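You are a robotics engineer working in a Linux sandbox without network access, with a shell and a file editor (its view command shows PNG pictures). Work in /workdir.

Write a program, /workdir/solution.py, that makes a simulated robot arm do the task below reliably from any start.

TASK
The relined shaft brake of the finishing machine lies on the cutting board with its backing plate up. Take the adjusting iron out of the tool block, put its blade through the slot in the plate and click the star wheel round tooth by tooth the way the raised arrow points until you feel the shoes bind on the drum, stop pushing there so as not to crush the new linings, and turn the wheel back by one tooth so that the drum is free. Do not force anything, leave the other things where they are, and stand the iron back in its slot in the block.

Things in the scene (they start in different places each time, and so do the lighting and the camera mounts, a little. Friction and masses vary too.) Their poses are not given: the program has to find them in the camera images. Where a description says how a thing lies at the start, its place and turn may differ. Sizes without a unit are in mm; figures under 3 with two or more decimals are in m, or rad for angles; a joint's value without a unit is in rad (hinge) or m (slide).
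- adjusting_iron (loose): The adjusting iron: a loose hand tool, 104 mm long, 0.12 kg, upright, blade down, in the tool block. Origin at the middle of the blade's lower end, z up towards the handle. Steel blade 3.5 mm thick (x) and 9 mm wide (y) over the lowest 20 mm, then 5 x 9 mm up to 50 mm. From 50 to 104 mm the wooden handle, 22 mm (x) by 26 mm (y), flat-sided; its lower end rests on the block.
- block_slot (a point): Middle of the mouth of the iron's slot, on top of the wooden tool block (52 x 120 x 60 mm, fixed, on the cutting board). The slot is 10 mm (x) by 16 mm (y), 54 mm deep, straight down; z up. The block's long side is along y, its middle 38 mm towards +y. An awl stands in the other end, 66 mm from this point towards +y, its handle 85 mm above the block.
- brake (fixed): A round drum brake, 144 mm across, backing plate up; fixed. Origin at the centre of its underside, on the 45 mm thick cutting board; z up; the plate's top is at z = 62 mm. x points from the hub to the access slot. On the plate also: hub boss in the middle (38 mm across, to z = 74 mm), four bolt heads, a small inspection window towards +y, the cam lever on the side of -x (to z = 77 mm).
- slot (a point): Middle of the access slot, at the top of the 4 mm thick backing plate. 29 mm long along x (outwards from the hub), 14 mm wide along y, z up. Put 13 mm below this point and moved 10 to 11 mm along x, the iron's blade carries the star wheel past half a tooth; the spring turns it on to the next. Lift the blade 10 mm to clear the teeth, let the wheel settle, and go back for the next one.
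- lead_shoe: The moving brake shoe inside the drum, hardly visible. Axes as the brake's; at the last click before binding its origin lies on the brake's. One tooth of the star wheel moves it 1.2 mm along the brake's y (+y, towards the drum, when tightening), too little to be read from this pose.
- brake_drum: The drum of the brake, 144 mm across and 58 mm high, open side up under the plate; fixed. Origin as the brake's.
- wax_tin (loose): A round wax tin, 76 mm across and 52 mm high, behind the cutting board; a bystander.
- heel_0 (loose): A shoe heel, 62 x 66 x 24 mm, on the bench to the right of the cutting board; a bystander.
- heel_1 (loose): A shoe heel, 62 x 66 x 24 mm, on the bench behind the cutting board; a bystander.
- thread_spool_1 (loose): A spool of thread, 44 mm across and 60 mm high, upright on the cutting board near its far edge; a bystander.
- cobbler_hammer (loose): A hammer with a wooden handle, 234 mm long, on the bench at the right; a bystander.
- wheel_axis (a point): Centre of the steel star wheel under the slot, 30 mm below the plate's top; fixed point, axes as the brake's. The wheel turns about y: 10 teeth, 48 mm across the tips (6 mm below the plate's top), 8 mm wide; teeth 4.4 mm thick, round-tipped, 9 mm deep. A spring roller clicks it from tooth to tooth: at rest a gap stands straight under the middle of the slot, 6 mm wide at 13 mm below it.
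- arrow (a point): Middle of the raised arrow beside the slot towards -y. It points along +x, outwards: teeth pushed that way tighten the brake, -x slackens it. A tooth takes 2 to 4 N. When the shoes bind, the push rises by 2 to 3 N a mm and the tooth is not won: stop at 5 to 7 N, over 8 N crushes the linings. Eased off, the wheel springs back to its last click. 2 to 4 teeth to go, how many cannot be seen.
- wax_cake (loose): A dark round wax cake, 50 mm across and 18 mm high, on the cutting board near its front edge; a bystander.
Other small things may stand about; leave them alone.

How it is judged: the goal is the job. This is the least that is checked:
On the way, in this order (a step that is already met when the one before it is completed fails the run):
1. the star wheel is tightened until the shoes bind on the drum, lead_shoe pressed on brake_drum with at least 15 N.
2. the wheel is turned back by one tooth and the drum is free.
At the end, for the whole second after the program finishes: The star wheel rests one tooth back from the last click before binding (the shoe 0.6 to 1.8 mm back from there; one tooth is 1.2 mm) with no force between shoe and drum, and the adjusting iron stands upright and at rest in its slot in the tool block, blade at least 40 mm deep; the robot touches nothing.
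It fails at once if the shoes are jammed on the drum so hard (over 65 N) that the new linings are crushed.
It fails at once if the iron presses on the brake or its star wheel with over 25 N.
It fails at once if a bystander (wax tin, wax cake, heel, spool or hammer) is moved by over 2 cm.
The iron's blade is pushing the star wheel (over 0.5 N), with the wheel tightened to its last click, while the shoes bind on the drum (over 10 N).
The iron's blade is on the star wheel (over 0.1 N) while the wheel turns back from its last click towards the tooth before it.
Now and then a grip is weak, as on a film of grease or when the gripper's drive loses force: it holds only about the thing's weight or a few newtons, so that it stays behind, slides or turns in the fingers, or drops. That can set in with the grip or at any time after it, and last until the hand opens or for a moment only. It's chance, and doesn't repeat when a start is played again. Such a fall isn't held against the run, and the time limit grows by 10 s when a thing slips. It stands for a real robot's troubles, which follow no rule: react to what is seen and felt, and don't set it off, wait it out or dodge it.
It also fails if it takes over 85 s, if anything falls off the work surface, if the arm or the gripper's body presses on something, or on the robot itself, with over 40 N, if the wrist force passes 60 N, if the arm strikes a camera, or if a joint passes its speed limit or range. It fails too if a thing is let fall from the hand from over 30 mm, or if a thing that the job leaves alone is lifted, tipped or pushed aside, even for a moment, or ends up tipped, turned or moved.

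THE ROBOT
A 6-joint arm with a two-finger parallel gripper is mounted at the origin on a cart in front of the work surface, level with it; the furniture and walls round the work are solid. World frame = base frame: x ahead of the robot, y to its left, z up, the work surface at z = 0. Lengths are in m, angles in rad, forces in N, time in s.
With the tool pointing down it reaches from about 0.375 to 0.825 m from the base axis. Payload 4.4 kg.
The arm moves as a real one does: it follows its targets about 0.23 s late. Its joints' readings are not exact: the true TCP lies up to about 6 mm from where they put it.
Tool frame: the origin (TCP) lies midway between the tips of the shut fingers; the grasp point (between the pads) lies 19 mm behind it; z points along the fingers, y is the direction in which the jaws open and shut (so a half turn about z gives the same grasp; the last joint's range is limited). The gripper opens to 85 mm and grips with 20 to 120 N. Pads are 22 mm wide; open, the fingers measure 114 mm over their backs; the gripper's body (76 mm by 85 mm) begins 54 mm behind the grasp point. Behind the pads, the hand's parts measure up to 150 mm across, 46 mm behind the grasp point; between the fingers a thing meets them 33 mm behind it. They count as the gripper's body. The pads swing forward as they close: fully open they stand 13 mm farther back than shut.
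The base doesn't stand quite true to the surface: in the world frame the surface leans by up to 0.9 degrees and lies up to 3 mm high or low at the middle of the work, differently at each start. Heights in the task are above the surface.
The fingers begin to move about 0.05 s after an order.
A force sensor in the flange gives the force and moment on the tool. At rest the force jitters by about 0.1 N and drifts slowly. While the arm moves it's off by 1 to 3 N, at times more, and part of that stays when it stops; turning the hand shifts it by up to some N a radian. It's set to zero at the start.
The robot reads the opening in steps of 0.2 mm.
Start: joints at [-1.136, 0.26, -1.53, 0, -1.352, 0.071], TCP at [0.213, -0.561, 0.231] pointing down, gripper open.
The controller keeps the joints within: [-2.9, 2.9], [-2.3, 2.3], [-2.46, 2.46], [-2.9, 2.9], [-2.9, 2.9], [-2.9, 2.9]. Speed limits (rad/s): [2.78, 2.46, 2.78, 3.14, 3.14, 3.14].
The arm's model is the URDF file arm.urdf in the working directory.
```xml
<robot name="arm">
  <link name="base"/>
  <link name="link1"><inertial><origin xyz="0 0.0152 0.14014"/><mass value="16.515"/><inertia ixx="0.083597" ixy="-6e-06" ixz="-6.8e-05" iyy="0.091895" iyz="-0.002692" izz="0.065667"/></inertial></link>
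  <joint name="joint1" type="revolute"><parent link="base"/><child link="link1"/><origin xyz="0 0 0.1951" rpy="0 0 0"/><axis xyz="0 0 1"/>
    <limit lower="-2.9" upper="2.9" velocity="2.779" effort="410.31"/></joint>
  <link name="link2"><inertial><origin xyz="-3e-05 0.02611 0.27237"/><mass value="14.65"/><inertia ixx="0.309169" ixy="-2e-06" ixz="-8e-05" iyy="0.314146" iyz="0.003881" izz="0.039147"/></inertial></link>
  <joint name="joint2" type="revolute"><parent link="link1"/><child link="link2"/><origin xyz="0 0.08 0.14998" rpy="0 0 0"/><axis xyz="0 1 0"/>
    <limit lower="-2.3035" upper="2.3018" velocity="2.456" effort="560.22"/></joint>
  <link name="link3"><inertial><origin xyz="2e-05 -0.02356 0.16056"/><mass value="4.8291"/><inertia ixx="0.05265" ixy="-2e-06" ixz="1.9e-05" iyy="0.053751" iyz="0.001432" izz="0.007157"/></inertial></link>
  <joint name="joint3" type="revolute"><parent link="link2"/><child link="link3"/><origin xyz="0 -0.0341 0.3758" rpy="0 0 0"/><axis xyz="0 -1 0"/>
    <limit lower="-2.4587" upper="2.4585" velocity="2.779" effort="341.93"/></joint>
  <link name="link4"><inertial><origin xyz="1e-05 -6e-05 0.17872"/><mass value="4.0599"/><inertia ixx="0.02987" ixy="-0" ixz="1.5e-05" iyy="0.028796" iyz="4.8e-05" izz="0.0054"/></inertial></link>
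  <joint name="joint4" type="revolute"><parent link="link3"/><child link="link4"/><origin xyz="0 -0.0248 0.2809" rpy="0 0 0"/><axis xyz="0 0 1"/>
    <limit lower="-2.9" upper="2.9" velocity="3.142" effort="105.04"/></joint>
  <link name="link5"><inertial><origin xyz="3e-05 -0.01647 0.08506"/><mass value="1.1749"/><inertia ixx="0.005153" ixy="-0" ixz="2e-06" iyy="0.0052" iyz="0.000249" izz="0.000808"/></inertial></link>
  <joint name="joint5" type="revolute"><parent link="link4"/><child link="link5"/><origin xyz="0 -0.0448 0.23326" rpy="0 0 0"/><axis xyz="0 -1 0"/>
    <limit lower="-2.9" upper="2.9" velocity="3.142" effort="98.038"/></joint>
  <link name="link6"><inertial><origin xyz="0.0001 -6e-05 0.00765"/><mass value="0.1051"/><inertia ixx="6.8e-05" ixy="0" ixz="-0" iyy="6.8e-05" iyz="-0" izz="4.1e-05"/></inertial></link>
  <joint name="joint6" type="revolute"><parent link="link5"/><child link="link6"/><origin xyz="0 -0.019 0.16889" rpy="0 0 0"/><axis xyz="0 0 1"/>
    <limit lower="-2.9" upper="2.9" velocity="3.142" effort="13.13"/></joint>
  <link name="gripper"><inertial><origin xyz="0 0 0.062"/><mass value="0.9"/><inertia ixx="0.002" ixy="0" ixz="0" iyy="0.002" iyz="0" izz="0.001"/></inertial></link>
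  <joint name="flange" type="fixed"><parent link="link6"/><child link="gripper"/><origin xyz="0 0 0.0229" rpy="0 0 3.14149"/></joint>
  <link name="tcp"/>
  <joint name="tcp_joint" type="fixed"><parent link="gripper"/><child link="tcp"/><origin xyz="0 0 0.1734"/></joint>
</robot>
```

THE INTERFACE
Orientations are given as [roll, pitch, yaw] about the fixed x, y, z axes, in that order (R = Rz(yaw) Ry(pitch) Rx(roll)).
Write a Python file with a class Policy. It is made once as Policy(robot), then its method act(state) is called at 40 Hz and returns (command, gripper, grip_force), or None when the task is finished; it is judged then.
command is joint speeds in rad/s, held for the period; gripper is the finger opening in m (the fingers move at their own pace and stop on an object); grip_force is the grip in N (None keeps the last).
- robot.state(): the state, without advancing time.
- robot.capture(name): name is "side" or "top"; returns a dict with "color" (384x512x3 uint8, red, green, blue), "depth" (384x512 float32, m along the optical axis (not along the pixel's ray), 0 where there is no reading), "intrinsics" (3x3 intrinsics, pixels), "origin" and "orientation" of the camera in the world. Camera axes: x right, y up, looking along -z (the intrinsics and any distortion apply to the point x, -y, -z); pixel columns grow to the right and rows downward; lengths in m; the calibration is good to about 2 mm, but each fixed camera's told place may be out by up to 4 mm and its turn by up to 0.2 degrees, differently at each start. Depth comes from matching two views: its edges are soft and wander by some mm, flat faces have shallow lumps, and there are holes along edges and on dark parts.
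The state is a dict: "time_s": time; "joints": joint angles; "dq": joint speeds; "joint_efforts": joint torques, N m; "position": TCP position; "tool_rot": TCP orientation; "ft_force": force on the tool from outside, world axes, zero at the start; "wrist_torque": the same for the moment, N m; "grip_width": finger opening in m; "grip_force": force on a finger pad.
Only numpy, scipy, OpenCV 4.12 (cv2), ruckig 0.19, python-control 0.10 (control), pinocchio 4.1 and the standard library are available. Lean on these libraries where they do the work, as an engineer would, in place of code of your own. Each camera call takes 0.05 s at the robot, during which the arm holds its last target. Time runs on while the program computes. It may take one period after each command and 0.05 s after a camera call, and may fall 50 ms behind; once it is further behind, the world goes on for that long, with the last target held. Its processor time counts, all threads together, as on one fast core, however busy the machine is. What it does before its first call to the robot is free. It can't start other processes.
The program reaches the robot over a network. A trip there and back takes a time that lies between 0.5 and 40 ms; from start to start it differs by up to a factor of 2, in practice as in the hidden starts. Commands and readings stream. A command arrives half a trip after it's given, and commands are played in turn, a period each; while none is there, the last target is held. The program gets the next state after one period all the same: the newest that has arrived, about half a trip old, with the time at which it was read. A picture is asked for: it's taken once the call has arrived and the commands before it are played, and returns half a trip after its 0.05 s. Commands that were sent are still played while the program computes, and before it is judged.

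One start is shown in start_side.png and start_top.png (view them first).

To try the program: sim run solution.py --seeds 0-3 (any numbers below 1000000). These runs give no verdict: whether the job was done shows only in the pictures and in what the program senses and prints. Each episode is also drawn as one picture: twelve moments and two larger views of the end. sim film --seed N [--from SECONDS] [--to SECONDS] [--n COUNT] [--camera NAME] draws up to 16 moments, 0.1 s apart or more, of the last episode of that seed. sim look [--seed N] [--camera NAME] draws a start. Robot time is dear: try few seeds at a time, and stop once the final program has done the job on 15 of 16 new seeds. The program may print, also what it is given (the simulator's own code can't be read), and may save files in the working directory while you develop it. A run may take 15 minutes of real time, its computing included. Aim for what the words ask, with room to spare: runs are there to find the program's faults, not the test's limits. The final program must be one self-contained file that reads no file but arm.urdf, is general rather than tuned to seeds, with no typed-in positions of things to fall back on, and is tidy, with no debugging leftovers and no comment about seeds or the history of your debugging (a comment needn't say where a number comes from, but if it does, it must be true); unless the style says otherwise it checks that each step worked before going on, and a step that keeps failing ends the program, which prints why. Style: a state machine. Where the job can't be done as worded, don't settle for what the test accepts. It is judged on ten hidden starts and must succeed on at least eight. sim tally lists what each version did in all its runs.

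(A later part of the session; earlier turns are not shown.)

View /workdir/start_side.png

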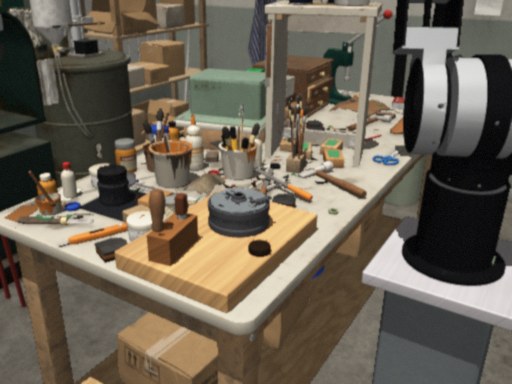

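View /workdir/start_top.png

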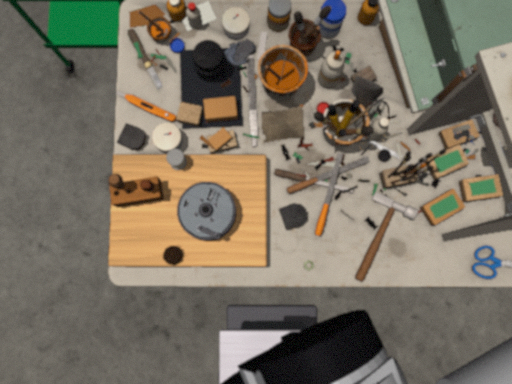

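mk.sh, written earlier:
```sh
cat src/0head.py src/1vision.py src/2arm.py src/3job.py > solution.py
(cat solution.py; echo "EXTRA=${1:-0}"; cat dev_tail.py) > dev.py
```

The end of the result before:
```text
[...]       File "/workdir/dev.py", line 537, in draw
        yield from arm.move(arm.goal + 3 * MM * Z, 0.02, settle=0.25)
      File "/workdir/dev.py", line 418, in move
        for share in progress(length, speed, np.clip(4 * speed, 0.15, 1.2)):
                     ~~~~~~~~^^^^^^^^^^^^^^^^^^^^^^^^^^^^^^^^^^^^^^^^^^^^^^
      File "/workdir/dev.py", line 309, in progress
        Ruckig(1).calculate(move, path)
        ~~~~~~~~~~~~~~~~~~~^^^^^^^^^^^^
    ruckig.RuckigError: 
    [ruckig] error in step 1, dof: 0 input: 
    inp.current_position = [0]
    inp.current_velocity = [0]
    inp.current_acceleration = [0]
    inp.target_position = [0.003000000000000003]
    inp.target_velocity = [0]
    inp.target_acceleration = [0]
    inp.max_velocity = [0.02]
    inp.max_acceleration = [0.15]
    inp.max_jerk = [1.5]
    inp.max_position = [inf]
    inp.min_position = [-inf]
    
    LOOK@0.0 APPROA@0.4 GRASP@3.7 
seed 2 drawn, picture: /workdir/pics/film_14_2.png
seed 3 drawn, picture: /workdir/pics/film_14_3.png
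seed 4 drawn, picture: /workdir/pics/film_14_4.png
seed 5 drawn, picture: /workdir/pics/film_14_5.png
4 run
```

```bash
cd /workdir; python3 - <<'E'
s=open('src/2arm.py').read()
a=s.index('    move = InputParameter(1)');b=s.index('def wrap')
s=s[:a]+'''    move, scale = InputParameter(1), 1 / max(length, 0.1 * MM)
    move.current_position, move.target_position = [0.0], [1.0]
    move.max_velocity, move.max_acceleration = [scale * speed], [scale * acceleration]
    move.max_jerk = [scale * acceleration / 0.097]
    path = Trajectory(1)
    Ruckig(1).calculate(move, path)
    for time in np.arange(DT, path.duration + DT, DT):
        yield path.at_time(min(time, path.duration))[0][0]


'''+s[b:]
open('src/2arm.py','w').write(s)
exec(open('src/0head.py').read()+s)
bad=0;r=np.random.default_rng(0)
for v in(.0013,.004,.005,.006,.007,.008,.01,.012,.015,.02,.025,.03,.04,.05,.06,.08,.1,.15,.18,.2,.4):
  for L in np.r_[np.arange(0,.12,.0001),np.arange(0,.12,.0001)+3e-18,(np.arange(0,.12,.0001)+.1)-.1,10**r.uniform(-5,0,5000)]:
    try: next(progress(L,v,np.clip(4*v,.15,1.2)))
    except Exception: bad+=1
print(bad)
E
sh mk.sh 1; sim run dev.py --seeds 4-5
```

```text
0
seed 4: ran (67.13 s, 0.05 s of it while the program computed)
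  peaks (forces smoothed over 0.04 s; joint_speed as a share of its limit): {'wrist_N': 13.48, 'joint_speed': 0.43}
  printed:
    LOOK@0.0 APPROA@0.4 GRASP@3.5 DRAW@6.9 FIND_P@10.3 ENTER_@14.7 MEASUR@17.7 ENGAGE@25.2 TIGHTE@27.2 ENGAGE@31.9 TIGHTE@34.9 ENGAGE@39.5 TIGHTE@42.5 ENGAGE@47.1 TIGHTE@50.1 BACK_O@52.8 STOW@55.7 RELEAS@64.0 DONE@65.7 
    key 33835 clicks 3 bind 5.56 slot err [-0.3  1.3 -0.2] yaws [ 1. -7.] 
     {'LOOK': 0, 'APPROA': 0, 'GRASP': 14.4, 'DRAW': 14.1, 'FIND_P': 3.9, 'ENTER_': 12.5, 'MEASUR': 4.9, 'ENGAGE': 1.5, 'TIGHTE': 6.0, 'BACK_O': 6.0, 'STOW': 2.4, 'RELEAS': 15.8, 'DONE': 1.0}
seed 5: ran (59.23 s, 0.07 s of it while the program computed)
  peaks (forces smoothed over 0.04 s; joint_speed as a share of its limit): {'wrist_N': 25.25, 'joint_speed': 0.42}
  printed:
    LOOK@0.0 APPROA@0.4 GRASP@3.6 DRAW@7.0 FIND_P@9.9 ENTER_@14.5 MEASUR@17.5 ENGAGE@24.7 TIGHTE@26.6 ENGAGE@31.5 TIGHTE@34.4 ENGAGE@39.2 TIGHTE@42.1 BACK_O@45.0 STOW@47.9 RELEAS@56.1 DONE@57.7 
    key 53613 clicks 2 bind 5.6 slot err [ 0.6 -1.  -2. ] yaws [17. -6.] 
     {'LOOK': 0, 'APPROA': 0, 'GRASP': 25.2, 'DRAW': 25.4, 'FIND_P': 2.7, 'ENTER_': 12.2, 'MEASUR': 5.3, 'ENGAGE': 1.9, 'TIGHTE': 6.2, 'BACK_O': 6.0, 'STOW': 2.3, 'RELEAS': 13.3, 'DONE': 1.5}
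seed 4 drawn, picture: /workdir/pics/film_16_4.png
seed 5 drawn, picture: /workdir/pics/film_16_5.png
2 run
```

```bash
cd /workdir; sed -i "s/g('ft_force')@R/g('F')@R/" pl.py; python3 pl.py 53613 block,4,10 slot,12,27 slot,32,49 block,50,58
cat > v5.py <<'E'
exec(open('src/0head.py').read()+open('src/1vision.py').read())
import pickle,sys
import matplotlib; matplotlib.use('Agg'); import matplotlib.pyplot as plt
fig,AX=plt.subplots(len(sys.argv)-1,8,figsize=(24,12))
for ax,k in zip(AX,sys.argv[1:]):
    D=pickle.load(open(f'data/log{k}.pkl','rb'))
    for i,n in enumerate(('LOOK','DRAW','FIND_PLATE','DONE')):
        v=View([s[2] for s in D['shots'] if s[0]==n and s[1]=='side']);o=D['block'][0]
        d=(o-v.origin)*[1,1,0];d/=np.linalg.norm(d);r=np.cross(d,Z);A,B=np.meshgrid(np.arange(-50,51),np.arange(-20,180))
        P=o+A[...,None]*MM*r+B[...,None]*MM*Z;ex=dict(origin='lower',extent=[-50,50,-20,180])
        ax[2*i].imshow(np.stack([v.sample(v.color[...,c],P) for c in range(3)],-1)/255,**ex);ax[2*i+1].imshow(v.sample((v.points-o)@d,P),vmin=-.08,vmax=.2,cmap='turbo',**ex)
plt.tight_layout();plt.savefig('pics/b.png',dpi=85)
E
python3 v5.py 33835 53613
```

View /workdir/pics/a.png

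View /workdir/pics/b.png

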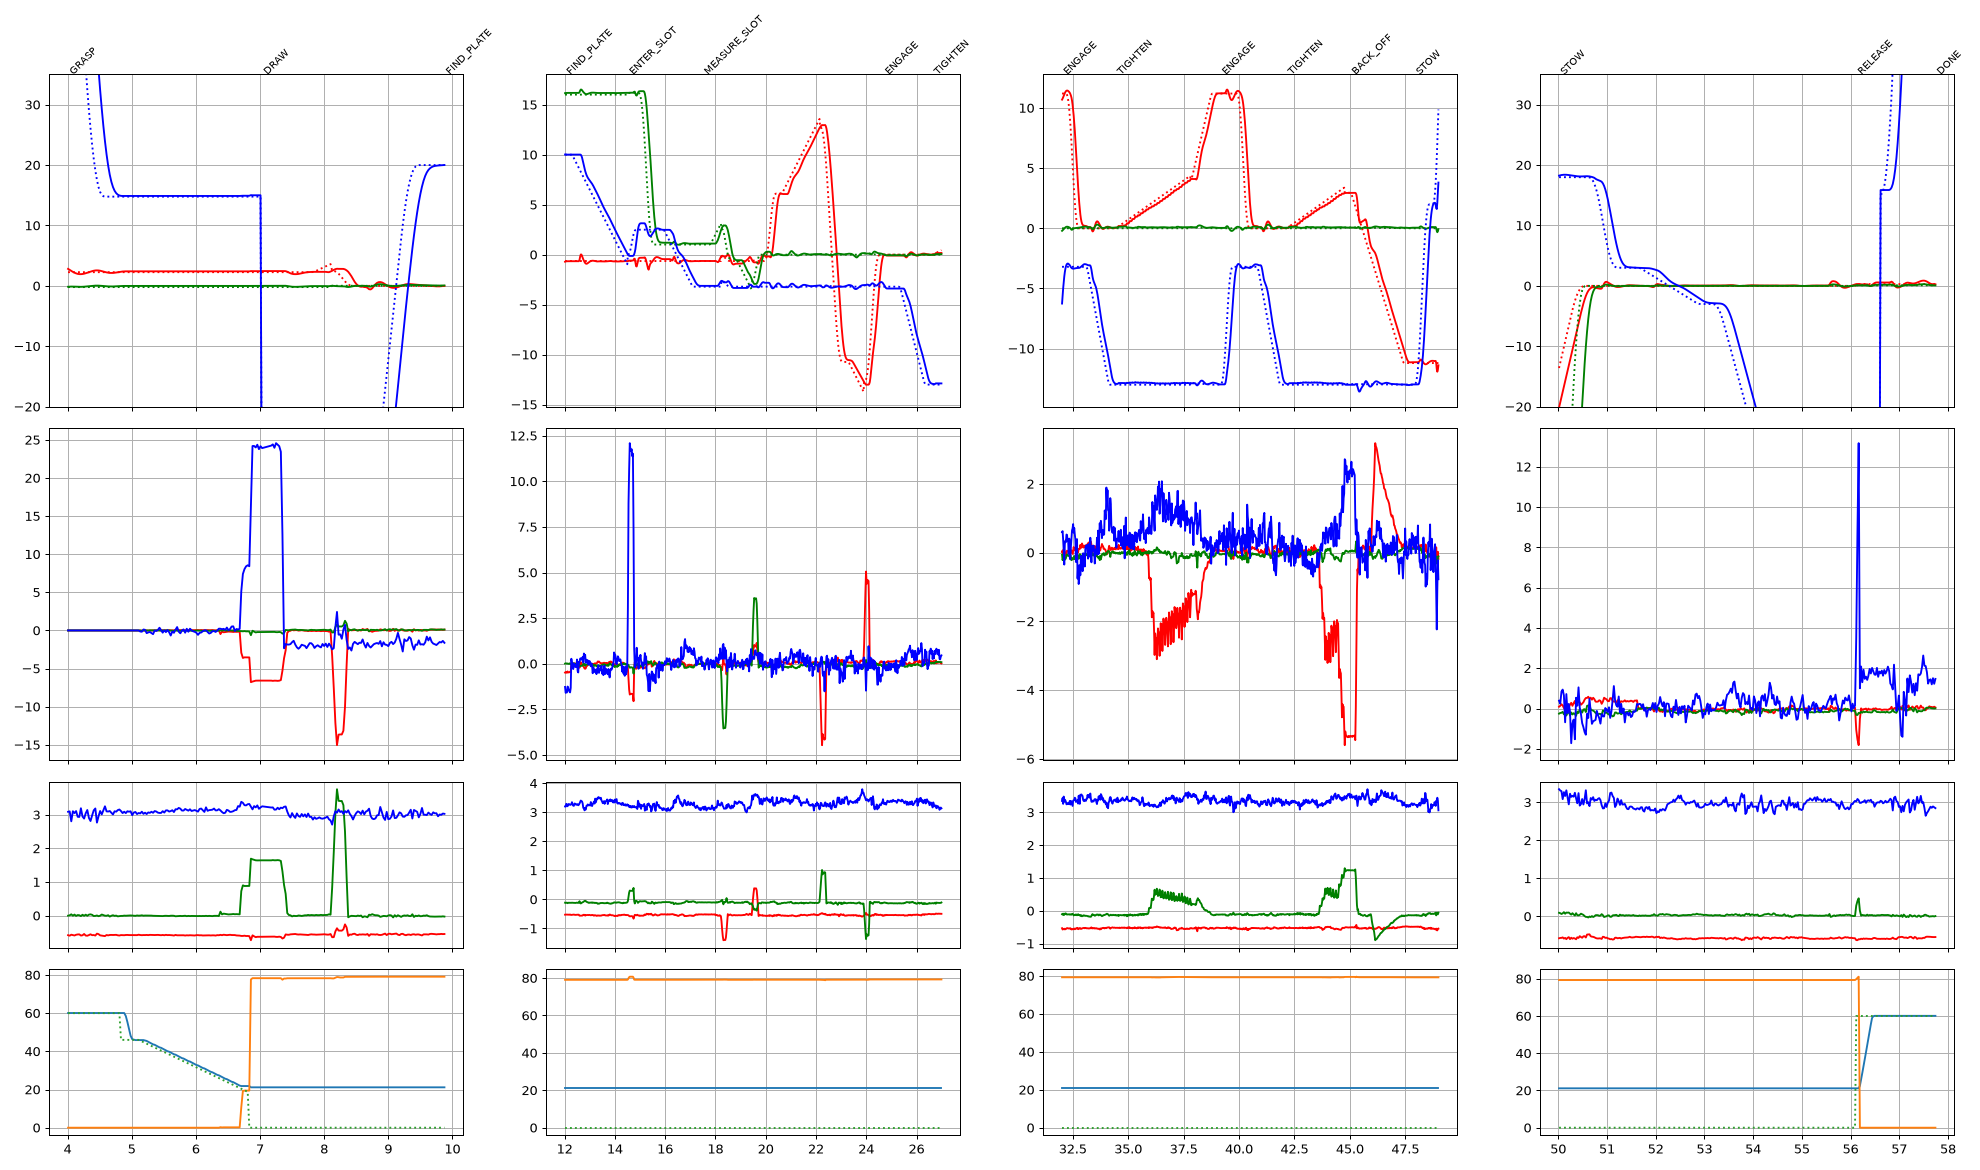

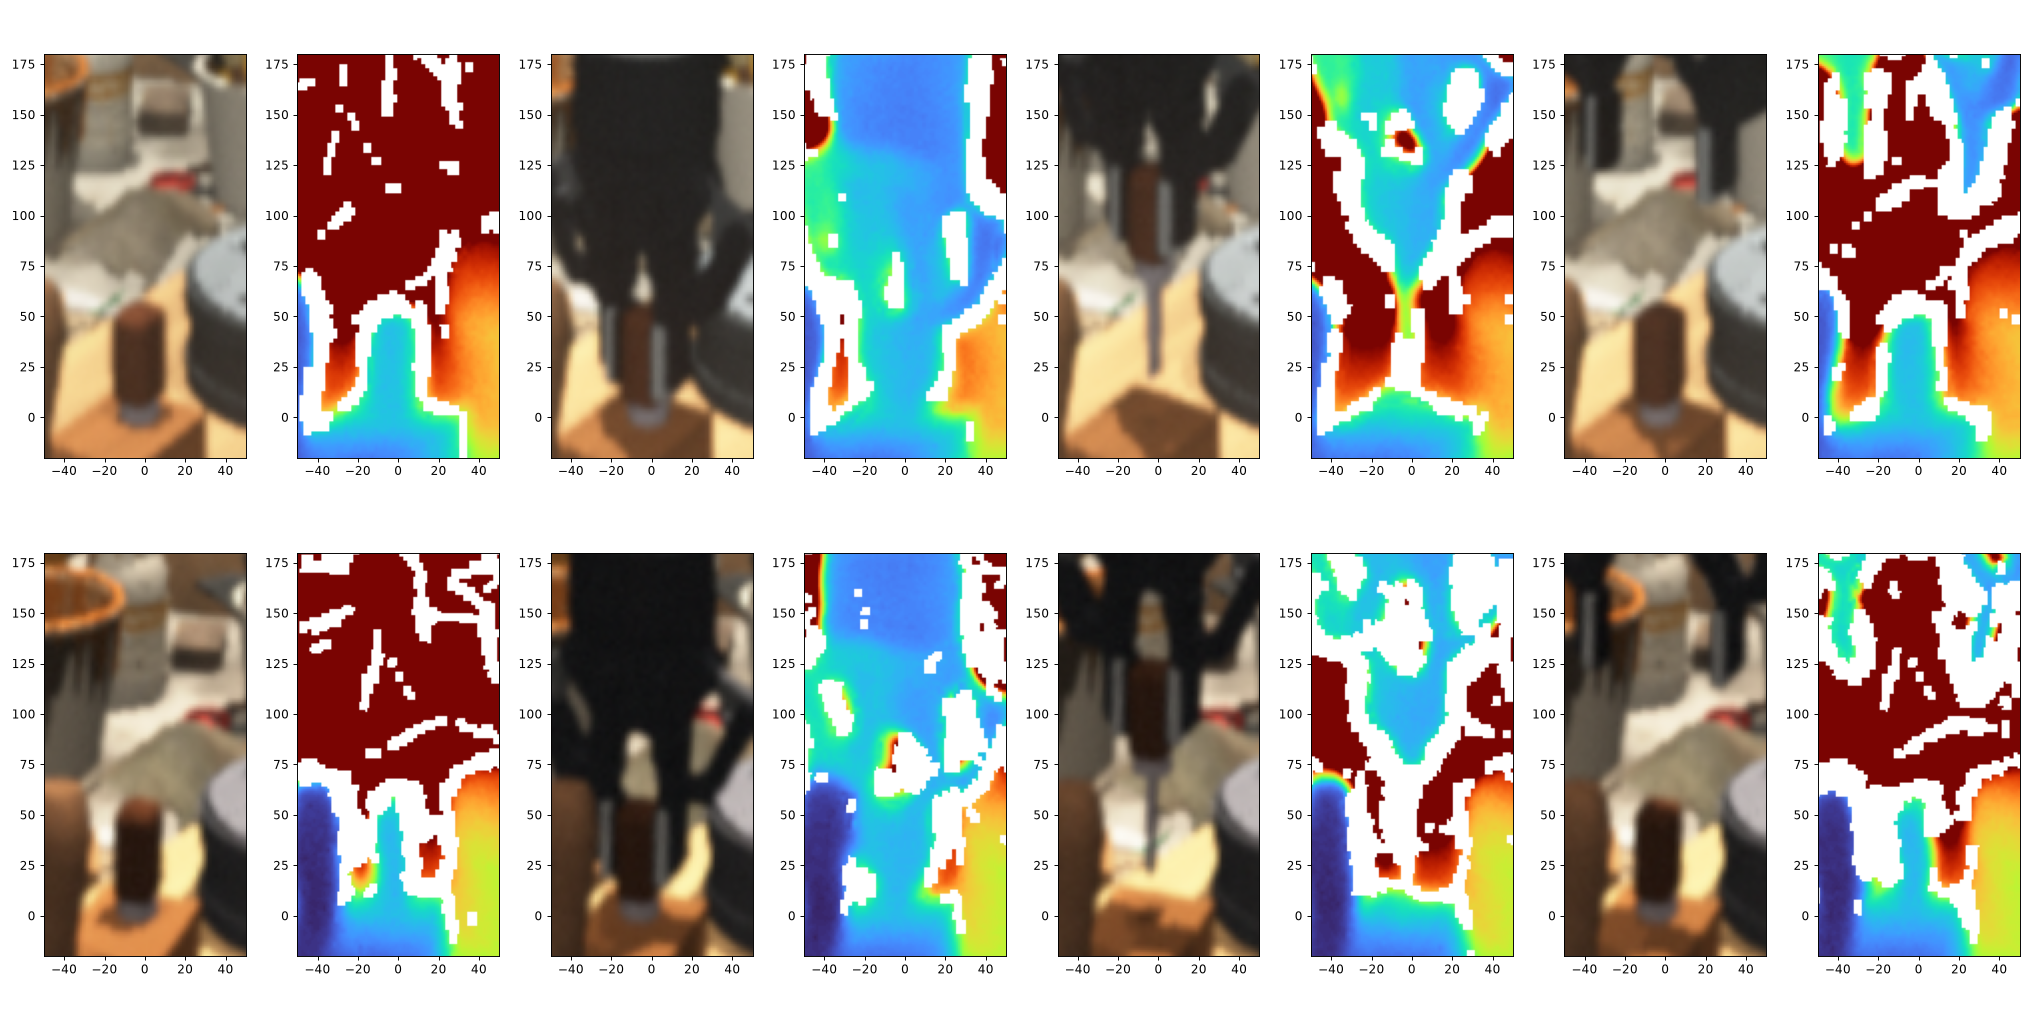

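```bash
cd /workdir; python3 - <<'E'
s=open('src/1vision.py').read()
s=s.replace('''        depths = np.array([s["depth"] for s in shots])
''','''        self.shots = shots

    @cached_property
    def points(self):
        """The world point seen in each pixel; NaN where there is no depth."""
        depths = np.array([s["depth"] for s in self.shots])
''').replace("        self.points = (rays","        return (rays")
s+='''

def find_ferrule(view, tip):
    """Height over `tip` of the edge between the iron's red wood and its grey ferrule, or None."""
    sideways = np.cross(tip - view.origin, Z)
    sideways /= np.linalg.norm(sideways)
    heights = BLADE_LENGTH + np.arange(-45, 56) * MM
    grid = tip + heights[:, None, None] * Z + np.arange(-18, 19)[:, None] * MM * sideways
    red, green = (view.sample(view.color[..., channel], grid) for channel in (0, 1))
    redness = ndimage.uniform_filter1d((red - green) / (red + green + 10), 7, axis=1)
    # Wood right above the edge and for a good way further up, metal right below it.
    contrast = np.array([np.max(np.minimum(redness[i:i + 7].mean(axis=0), redness[i:i + 25].mean(axis=0))
                                - redness[i - 7:i].mean(axis=0)) for i in range(7, len(heights) - 25)])
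    return heights[7 + np.argmax(contrast)] if contrast.max() > 0.07 else None
'''
open('src/1vision.py','w').write(s)
h=open('src/0head.py').read()
h=h.replace("from enum import Enum, auto\n","from enum import Enum, auto\nfrom functools import cached_property\n").replace("BIND_REACH = 2.3","BIND_REACH = 2.1").replace("CREEP_SPEED = 1.3","CREEP_SPEED = 1.4").replace("BIND_FORCE = 5.2\n","BIND_FORCE = 5.3\n\nMAX_SLIDE = 4 * MM  # of the iron in the fingers\nMAX_CLICKS = 8\nMAX_RETRIES = 3\n")
open('src/0head.py','w').write(h)
s=open('src/2arm.py').read()
s=s.replace('''    def tare(self''','''    @property
    def steady_force(self):
        """The force averaged over one dither period."""
        return np.mean(list(self.loads)[-5:], axis=0) - self.zero

    def tare(self''').replace("deque(maxlen=20)","deque(maxlen=6)").replace("np.mean(list(self.loads)[-6:], axis=0)","np.mean(self.loads, axis=0)")
open('src/2arm.py','w').write(s)
E
cat > src/3job.py <<'E'


# ------------------------------------------------------------------------------- job

class State(Enum):
    LOOK = auto()
    APPROACH = auto()
    GRASP = auto()
    DRAW = auto()
    FIND_PLATE = auto()
    ENTER_SLOT = auto()
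    MEASURE_SLOT = auto()
    ENGAGE = auto()
    TIGHTEN = auto()
    BACK_OFF = auto()
    WITHDRAW = auto()
    STOW = auto()
    RELEASE = auto()
    RECOVER = auto()
    REGRIP = auto()
    DONE = auto()
    FAILED = auto()


class ToothPush:
    """Follows the slow start of a tightening stroke until the tooth gives way or the shoes bind."""

    def __init__(self, arm, direction):
        self.arm, self.direction = arm, direction
        self.met_at = None
        self.peak = 0.0
        self.gives = self.binds = False

    def decided(self):
        travel = self.arm.point @ self.direction
        push = -self.arm.steady_force @ self.direction
        self.peak = max(self.peak, push)
        if self.met_at is None and push > TOOTH_FORCE:
            self.met_at = travel
        self.binds = -self.arm.force @ self.direction > BIND_FORCE
        self.gives = (self.met_at is not None and travel > self.met_at + BIND_REACH
                      and push < 0.9 * self.peak)
        return self.binds or self.gives


class Policy:
    """The state machine. Each state is a generator method of its name that returns the next state."""

    def __init__(self, robot):
        self.robot = robot
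        self.arm = Arm()
        self.opening, self.grip = OPEN_WIDTH, LIGHT_GRIP
        self.block = self.slot = None  # frames of the two slots, refined by touch
        self.block_heading = self.slot_heading = None  # the hand's yaw at each
        self.grasp_point = None
        self.ferrule_height = None  # over the blade's tip, as the side camera sees it
        self.slot_measured = False
        self.adjusted = False
        self.clicks = 0
        self.setbacks = Counter()
        self.state = State.LOOK
        self.machine = self.run()

    def act(self, state):
        self.arm.read(state)
        next(self.machine, None)
        if self.state in (State.DONE, State.FAILED):
            return None
        return self.arm.command(), self.opening, self.grip

    def run(self):
        while self.state not in (State.DONE, State.FAILED):
            self.state = yield from getattr(self, self.state.name.lower())()

    def retry(self, reason, then=State.RECOVER):
        """Note a setback in the present state and go on with `then`, unless it keeps happening."""
        self.setbacks[self.state] += 1
        if self.setbacks[self.state] > MAX_RETRIES:
            return self.give_up(reason)
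        print(f"{self.state.name}: {reason}; trying again.")
        return then

    def give_up(self, reason):
        print(f"Giving up in {self.state.name}: {reason}.")
        return State.FAILED

    # Senses.

    def resisted(self, direction, force):
        """A test for a force against a motion in the given direction."""
        return lambda: -self.arm.force @ direction > force

    def bumped(self, sideways, upwards):
        """A test for an unexpected contact."""
        return lambda: np.hypot(*self.arm.force[:2]) > sideways or self.arm.force[2] > upwards

    def hand_empty(self):
        return self.arm.reading["grip_width"] < HANDLE_WIDTH / 2

    def grip_firm(self):
        reading = self.arm.reading
        return abs(reading["grip_width"] - HANDLE_WIDTH) < 2 * MM and reading["grip_force"] > self.grip / 2

    def sight_iron(self, tip):
        """How far over `tip` the side camera puts the blade's tip, or None if it sees no iron."""
        height = find_ferrule(View([self.robot.capture("side") for _ in range(2)]), tip)
        return None if height is None else height - self.ferrule_height

    def iron_in_block(self):
        rise = self.sight_iron(self.block.world(-BLADE_LENGTH * Z))
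        return rise is not None and abs(rise) < 6 * MM

    def iron_slid(self):
        """Whether the iron has slid in the fingers; if so the arm takes up the tip's new place."""
        rise = self.sight_iron(self.arm.point)
        if rise is None or abs(rise) <= MAX_SLIDE:
            return False
        self.arm.shift_point(rise * Z)
        return True

    def iron_secure(self):
        return self.grip_firm() and not self.iron_slid()

    def touch(self, direction, reach, force):
        """Feel along a direction; returns the point of contact, or None."""
        met = yield from self.arm.move(self.arm.goal + reach * direction, TOUCH_SPEED,
                                       until=self.resisted(direction, force))
        return self.arm.point if met else None

    def slot_felt_off_by(self, miss):
        """At first a miss corrects the slot's place; later it means the iron moved in the hand."""
        if self.slot_measured:
            self.arm.shift_point(-miss)
        else:
            self.slot.origin += miss

    # Motions shared by several states.

    def to_height(self, z, speed, **options):
        return (yield from self.arm.move(np.r_[self.arm.goal[:2], z], speed, **options))

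    def find_opening(self, frame, tries, depth):
        """Lower the blade at each of the `tries` (x, y) until it goes in; returns whether it did."""
        arm, above = self.arm, 2.5 * MM
        for x, y in tries:
            yield from self.to_height(frame.origin[2] + above, 0.03, settle=0.05)
            yield from arm.move(frame.world([x, y, above]), 0.06, settle=0.25)
            arm.tare(sideways=False)
            if (yield from self.touch(-Z, above + depth, TOUCH_FORCE)) is None:
                return True
        return False

    # States.

    def look(self):
        """Find the block, the iron in it and the brake."""
        slots = find_slots(View([self.robot.capture("top") for _ in range(4)]))
        side = View([self.robot.capture("side") for _ in range(2)])
        yield
        if slots is None:
            return self.retry("the block and the brake are not both in sight", State.LOOK)
        self.block, self.slot = slots
        self.ferrule_height = find_ferrule(side, self.block.world(-BLADE_LENGTH * Z))
        if self.ferrule_height is None:
            return self.retry("the iron is not seen in the block", State.LOOK)
        return State.APPROACH

    def approach(self):
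        """Bring the hand over the iron, jaws across the block so that they stay clear of the awl."""
        block = self.block
        bearing = np.arctan2(block.origin[1], block.origin[0])
        self.block_heading = bearing + wrap(block.yaw + np.pi / 2 - bearing, np.pi)
        self.slot_heading = self.block_heading + wrap(self.slot.yaw - block.yaw, np.pi)
        # The height seen and the height that follows from the sizes are about equally uncertain.
        top = (block.origin[2] + BOARD_HEIGHT + BLOCK_SIZE[2]) / 2
        self.grasp_point = np.r_[block.origin[:2], top + GRASP_HEIGHT]
        yield from self.arm.swing(block.world(HOVER_HEIGHT * Z), self.block_heading)
        return State.GRASP

    def grasp(self):
        """Close slowly on the handle, giving way to the side where a finger meets it first."""
        arm, across = self.arm, self.block.axes @ X
        arm.tare()
        if (yield from arm.move(self.grasp_point, 0.12, until=self.bumped(8, 10), settle=0.3)):
            yield from self.to_height(self.block.origin[2] + HOVER_HEIGHT, 0.1)
            return self.retry("the hand met something on its way down", State.GRASP)
        self.opening = HANDLE_WIDTH + 24 * MM
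        yield from arm.wait(0.15)
        arm.tare()
        arm.hold_wrist(True)
        while self.opening > HANDLE_WIDTH - 3 * MM and np.linalg.norm(arm.goal - self.grasp_point) < 20 * MM:
            push, slack = arm.force @ across, arm.reading["grip_width"] - HANDLE_WIDTH
            if abs(push) > 1.0 and slack > 0.3 * MM:
                self.opening = arm.reading["grip_width"] + MM
                yield from arm.move(arm.goal + np.sign(push) * (slack / 2 + MM) * across, 0.02)
            self.opening -= 16 * MM * DT
            yield
        self.opening = 0.0
        yield from arm.wait(0.1)
        self.grasp_point = arm.point
        arm.shift_point(-(GRASP_HEIGHT + BLADE_LENGTH) * Z)
        if not self.grip_firm():
            return self.retry("the fingers have no firm hold on the handle", State.RELEASE)
        self.ferrule_height += self.sight_iron(arm.point) or 0.0
        return State.DRAW

    def draw(self):
        """Feel where the block's slot is, which ties the camera to the arm, and draw the iron out."""
        arm, across = self.arm, self.block.axes @ X
        mouth = arm.point + BLADE_LENGTH * Z
        side = np.copysign(1.0, arm.force @ across)
        yield from arm.move(arm.goal + 3 * MM * Z, 0.02, settle=0.1)
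        self.grip = GRIP_FORCE
        yield from arm.wait(0.15)
        wall = yield from self.touch(side * across, 2 * BLOCK_PLAY + 2 * MM, WALL_FORCE)
        if wall is not None:
            mouth += ((wall - mouth) @ across - side * BLOCK_PLAY) * across
        self.slot.origin += mouth - self.block.origin
        self.block.origin = mouth
        self.grasp_point = mouth + GRASP_HEIGHT * Z
        yield from arm.move(np.r_[mouth[:2], arm.goal[2]], 0.02, settle=0)
        if wall is None or not self.grip_firm():
            return self.retry("the iron gives in the fingers")
        arm.hold_wrist(False)
        if (yield from self.to_height(self.slot.origin[2] + CARRY_Z, 0.1, until=self.resisted(Z, 10), settle=0.3)):
            return self.retry("the iron sticks in the block")
        if not self.iron_secure():
            return self.retry("the iron did not come up with the hand")
        return State.FIND_PLATE

    def find_plate(self):
        """Carry the iron over the brake and feel the height of the plate beside the slot."""
        arm, slot = self.arm, self.slot
        beside = np.r_[slot.world(15 * MM * Y)[:2], arm.goal[2]]
        caught = yield from arm.move(beside, 0.2, self.slot_heading, until=self.bumped(4, 8), settle=0.3)
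        if caught or not self.iron_secure():
            return self.retry("the iron moved in the fingers on its way to the brake")
        yield from self.to_height(slot.origin[2] + 7 * MM, 0.04, settle=0.25)
        arm.tare()
        plate = yield from self.touch(-Z, 14 * MM, TOUCH_FORCE)
        if plate is None:
            return self.retry("the plate is not felt")
        self.slot_felt_off_by((plate - slot.origin) * Z)
        return State.ENTER_SLOT

    def enter_slot(self):
        """Put the blade into the slot, just short of the teeth."""
        tries = np.array([(0, 0), (0, 3), (0, -3), (0, 6), (0, -6)]) * MM
        if not (yield from self.find_opening(self.slot, tries, -CLEAR_Z)):
            return self.retry("the blade does not find the plate's slot")
        return State.MEASURE_SLOT

    def measure_slot(self):
        """Feel both sides and the outer end of the slot, to find its middle."""
        arm, slot = self.arm, self.slot
        out, aside, _ = slot.axes.T
        arm.hold_wrist(True)
        left = yield from self.touch(aside, 2 * SLOT_PLAY[1] + MM, WALL_FORCE)
        if left is None:
            return self.retry("the side of the slot is not felt")
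        yield from arm.move(left - (SLOT_PLAY[1] + MM) * aside, 0.03, settle=0)
        right = yield from self.touch(-aside, SLOT_PLAY[1] + MM, WALL_FORCE)
        if right is None or abs((left - right) @ aside - 2 * SLOT_PLAY[1]) > 2 * MM:
            return self.retry("the slot does not feel as wide as it is")
        self.slot_felt_off_by(slot.local((left + right) / 2)[1] * aside)

        yield from arm.move(slot.world([SLOT_PLAY[0] - 6 * MM, 0, CLEAR_Z]), 0.03, settle=0.05)
        end = yield from self.touch(out, 14 * MM, WALL_FORCE)
        if end is None:
            return self.retry("the end of the slot is not felt")
        self.slot_felt_off_by((slot.local(end)[0] - SLOT_PLAY[0]) * out)
        self.slot_measured = True
        yield from arm.move(slot.world([STROKE - MM, 0, CLEAR_Z]), 0.03, settle=0)
        return State.ENGAGE

    def engage(self):
        """Go back over the teeth and lower the blade into the gap under the middle of the slot."""
        arm, slot = self.arm, self.slot
        yield from self.to_height(slot.origin[2] + CLEAR_Z, 0.05, settle=0.1)
        if (yield from arm.move(slot.world(CLEAR_Z * Z), 0.05, until=self.bumped(2, 6), settle=0.25)):
            return self.retry("the blade catches on the teeth")
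        if not self.iron_secure():
            return self.retry("the iron moved in the fingers")
        arm.tare(sideways=False)
        if (yield from arm.move(slot.world(WORK_Z * Z), 0.012, until=self.bumped(3, 3.5), settle=0.1)):
            return self.retry("the blade does not go between the teeth")
        return State.TIGHTEN

    def tighten(self):
        """Creep into the tooth; finish the stroke if it gives way, stop if the shoes bind."""
        arm, slot = self.arm, self.slot
        out = slot.axes @ X
        push = ToothPush(arm, out)
        yield from arm.move(slot.world([0.6 * STROKE, 0, WORK_Z]), CREEP_SPEED, creep=True,
                            until=lambda: push.decided() or not self.grip_firm())
        if push.binds:
            yield from arm.wait(0.25)
            return State.BACK_OFF
        if not push.gives:
            return self.retry("the tooth neither gives way nor binds")
        stopped = yield from arm.move(slot.world([STROKE, 0, WORK_Z]), SWEEP_SPEED, settle=0.3,
                                      until=self.resisted(out, push.peak + 1.5))
        if stopped or -arm.steady_force @ out > WALL_FORCE:
            return self.retry("the wheel does not click over")
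        self.clicks += 1
        if self.clicks > MAX_CLICKS:
            return self.give_up(f"the shoes do not bind after {self.clicks} clicks")
        return State.ENGAGE

    def back_off(self):
        """Ease off, push the tooth behind the blade over, and feel that the wheel followed."""
        arm, slot = self.arm, self.slot
        out, end = slot.axes @ X, slot.world([-STROKE, 0, WORK_Z])
        if (yield from arm.move(end, SWEEP_SPEED, until=self.resisted(-out, BIND_FORCE + 1), settle=0.5)):
            return self.retry("the wheel does not turn back")
        # Only once the wheel has clicked over does the next tooth stand close behind the blade.
        if not self.grip_firm() or (yield from self.touch(out, 2.5 * MM, WALL_FORCE)) is None:
            return self.retry("the wheel has not clicked back")
        yield from arm.move(end, SWEEP_SPEED, settle=0.1)
        self.adjusted = True
        return State.WITHDRAW

    def withdraw(self):
        """Lift the blade out of the brake and carry the iron over the block."""
        arm, plate_z = self.arm, self.slot.origin[2]
        caught = yield from self.to_height(plate_z + 5 * MM, 0.05, until=self.resisted(Z, 8), settle=0.25)
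        if caught or not self.iron_secure():
            return self.retry("the iron did not come up with the hand")
        arm.hold_wrist(False)
        yield from self.to_height(plate_z + CARRY_Z, 0.08, settle=0)
        caught = yield from arm.move(np.r_[self.block.origin[:2], plate_z + CARRY_Z], 0.2, self.block_heading,
                                     until=self.bumped(4, 8), settle=0.3)
        if caught or self.hand_empty() or self.iron_slid():
            return self.retry("the iron moved in the fingers on its way to the block")
        arm.tare()
        return State.STOW

    def stow(self):
        """Lower the blade into the block until the handle rests on it."""
        arm, block = self.arm, self.block
        arm.hold_wrist(False)
        tries = np.array([(0, 0), (0, 4), (0, -4), (4, 0), (-4, 0), (0, 9), (0, -9)]) * MM
        if block.local(arm.goal)[2] > -MAX_SLIDE and not (yield from self.find_opening(block, tries, MAX_SLIDE)):
            return self.retry("the blade does not find the block's slot")
        seat_z = block.origin[2] - BLADE_LENGTH
        if (yield from self.to_height(seat_z + MAX_SLIDE, 0.035, until=self.bumped(6, 4), settle=0.15)):
            aside = np.clip(0.5 * arm.force[:2], -1.5, 1.5) * MM
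            yield from arm.move(arm.goal + np.r_[aside, 2 * MM], 0.03, settle=0.3)
            return self.retry("the blade sticks on its way into the block")
        yield from self.touch(-Z, 2 * MAX_SLIDE, TOUCH_FORCE)
        return State.RELEASE

    def release(self):
        """Let go, back away and see that the iron stands in the block."""
        arm = self.arm
        self.opening, self.grip = OPEN_WIDTH, LIGHT_GRIP
        yield from arm.wait(0.4)
        arm.guide_tcp()
        arm.hold_wrist(False)
        yield from self.to_height(self.block.origin[2] + HOVER_HEIGHT, 0.2, settle=0.3)
        if not self.iron_in_block():
            return self.retry("the iron is neither in the hand nor standing in the block", State.RELEASE)
        if not self.adjusted:
            return State.GRASP
        print(f"Done: the shoes bound after {self.clicks} clicks; the wheel is one tooth back from there.")
        return State.DONE

    def recover(self):
        """After a setback, take a fresh grip where the iron can stand: in the block or on the brake."""
        arm = self.arm
        yield from arm.wait(0.25)
        if self.hand_empty():
            return State.RELEASE
        self.iron_slid()
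        if np.linalg.norm((self.slot.local(arm.goal) + HUB_TO_SLOT)[:2]) < PLATE_RADIUS:
            return State.REGRIP
        if np.linalg.norm(self.block.local(arm.goal)[:2]) > 10 * MM:
            height = self.slot.origin[2] + CARRY_Z
            yield from self.to_height(height, 0.05, settle=0)
            yield from arm.move(np.r_[self.block.origin[:2], height], 0.1, self.block_heading)
        return State.STOW

    def regrip(self):
        """Stand the blade on the brake, open the fingers a little round the handle and close again."""
        arm, slot = self.arm, self.slot
        tip = slot.local(arm.goal)
        in_slot = abs(tip[1]) < 7 * MM and tip[2] < -2 * MM
        if in_slot and not self.adjusted:
            yield from arm.move(slot.world(tip * Z), SWEEP_SPEED)
        floor = ROOT_Z if in_slot else 0.0
        yield from self.touch(-Z, max(tip[2] - floor + MAX_SLIDE, 0), TOUCH_FORCE)
        self.opening, self.grip = HANDLE_WIDTH + 6 * MM, LIGHT_GRIP
        yield from arm.wait(0.15)
        standing = arm.goal
        arm.shift_point((arm.offset[2] - GRASP_HEIGHT - BLADE_LENGTH) * Z)
        yield from arm.move(standing, 0.08)
        self.opening = 0.0
        yield from arm.wait(0.15)
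        yield from arm.move(arm.goal + 3 * MM * Z, 0.02, settle=0.1)
        self.grip = GRIP_FORCE
        yield from self.to_height(slot.origin[2] + 7 * MM, 0.05, until=self.resisted(Z, 8), settle=0.25)
        arm.hold_wrist(False)
        if not self.iron_secure():
            return self.retry("the fresh grip does not hold")
        return State.WITHDRAW if self.adjusted else State.FIND_PLATE
E
sed -i 's/^TOUCH_SPEED.*/&\nSWEEP_SPEED = 9 * MM/' src/0head.py
python3 - <<'E'
s=open('dev_tail.py').read()
s=s.replace("    def save(s):","    def sight_iron(s,tip):\n        r=super().sight_iron(tip);s.ev.append(None if r is None else round(r*1e3));return r\n    def save(s):").replace("'\\n',pk)","'sight',s.ev,'\\n',pk)")
open('dev_tail.py','w').write(s)
E
sh mk.sh 0; cat > v6.py <<'E'
exec(open('solution.py').read().replace("return heights[7 + np.argmax(contrast)] if contrast.max() > 0.07 else None","return round(heights[7+np.argmax(contrast)]*1e3),round(float(contrast.max()),2)"))
import pickle,sys
for s in range(6):
    A=pickle.load(open(f'data/s{s}.pkl','rb'));b,_=find_slots(View(A['top']));print(s,[find_ferrule(View(A['side'][i:i+2]),b.world(-.05*Z)) for i in(0,2,4)],'absent',find_ferrule(View(A['side'][:2]),b.world(.02*Z)))
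for k in sys.argv[1:]:
    D=pickle.load(open(f'data/log{k}.pkl','rb'));S=[s for s in D['shots'] if s[1]=='side']
    print(k,[(a[0][:4],find_ferrule(View([a[2],b[2]]),a[3] if a[0] not in('LOOK','DONE','RELEASE') else D['block'][0]-.05*Z)) for a,b in zip(S[::2],S[1::2])],'absent',[find_ferrule(View([a[2]]),D['block'][0]-.05*Z) for a in S if a[0]=='FIND_PLATE'])
E
python3 v6.py 33835 53613
```

```text
0 [(49, 0.16), (49, 0.16), (49, 0.16)] absent (20, 0.04)
1 [(63, 0.16), (64, 0.16), (64, 0.16)] absent (79, 0.13)
2 [(55, 0.18), (55, 0.19), (55, 0.18)] absent (77, 0.06)
3 [(63, 0.14), (63, 0.14), (63, 0.14)] absent (74, 0.07)
4 [(56, 0.12), (56, 0.11), (56, 0.11)] absent (42, 0.04)
5 [(56, 0.14), (56, 0.13), (56, 0.14)] absent (80, 0.02)
33835 [('LOOK', (56, 0.11)), ('DRAW', (56, 0.12)), ('FIND', (57, 0.12)), ('DONE', (56, 0.12))] absent [(72, 0.02), (72, 0.02)]
53613 [('LOOK', (58, 0.14)), ('DRAW', (58, 0.14)), ('FIND', (58, 0.13)), ('DONE', (58, 0.14))] absent [(28, 0.02), (21, 0.02)]
```

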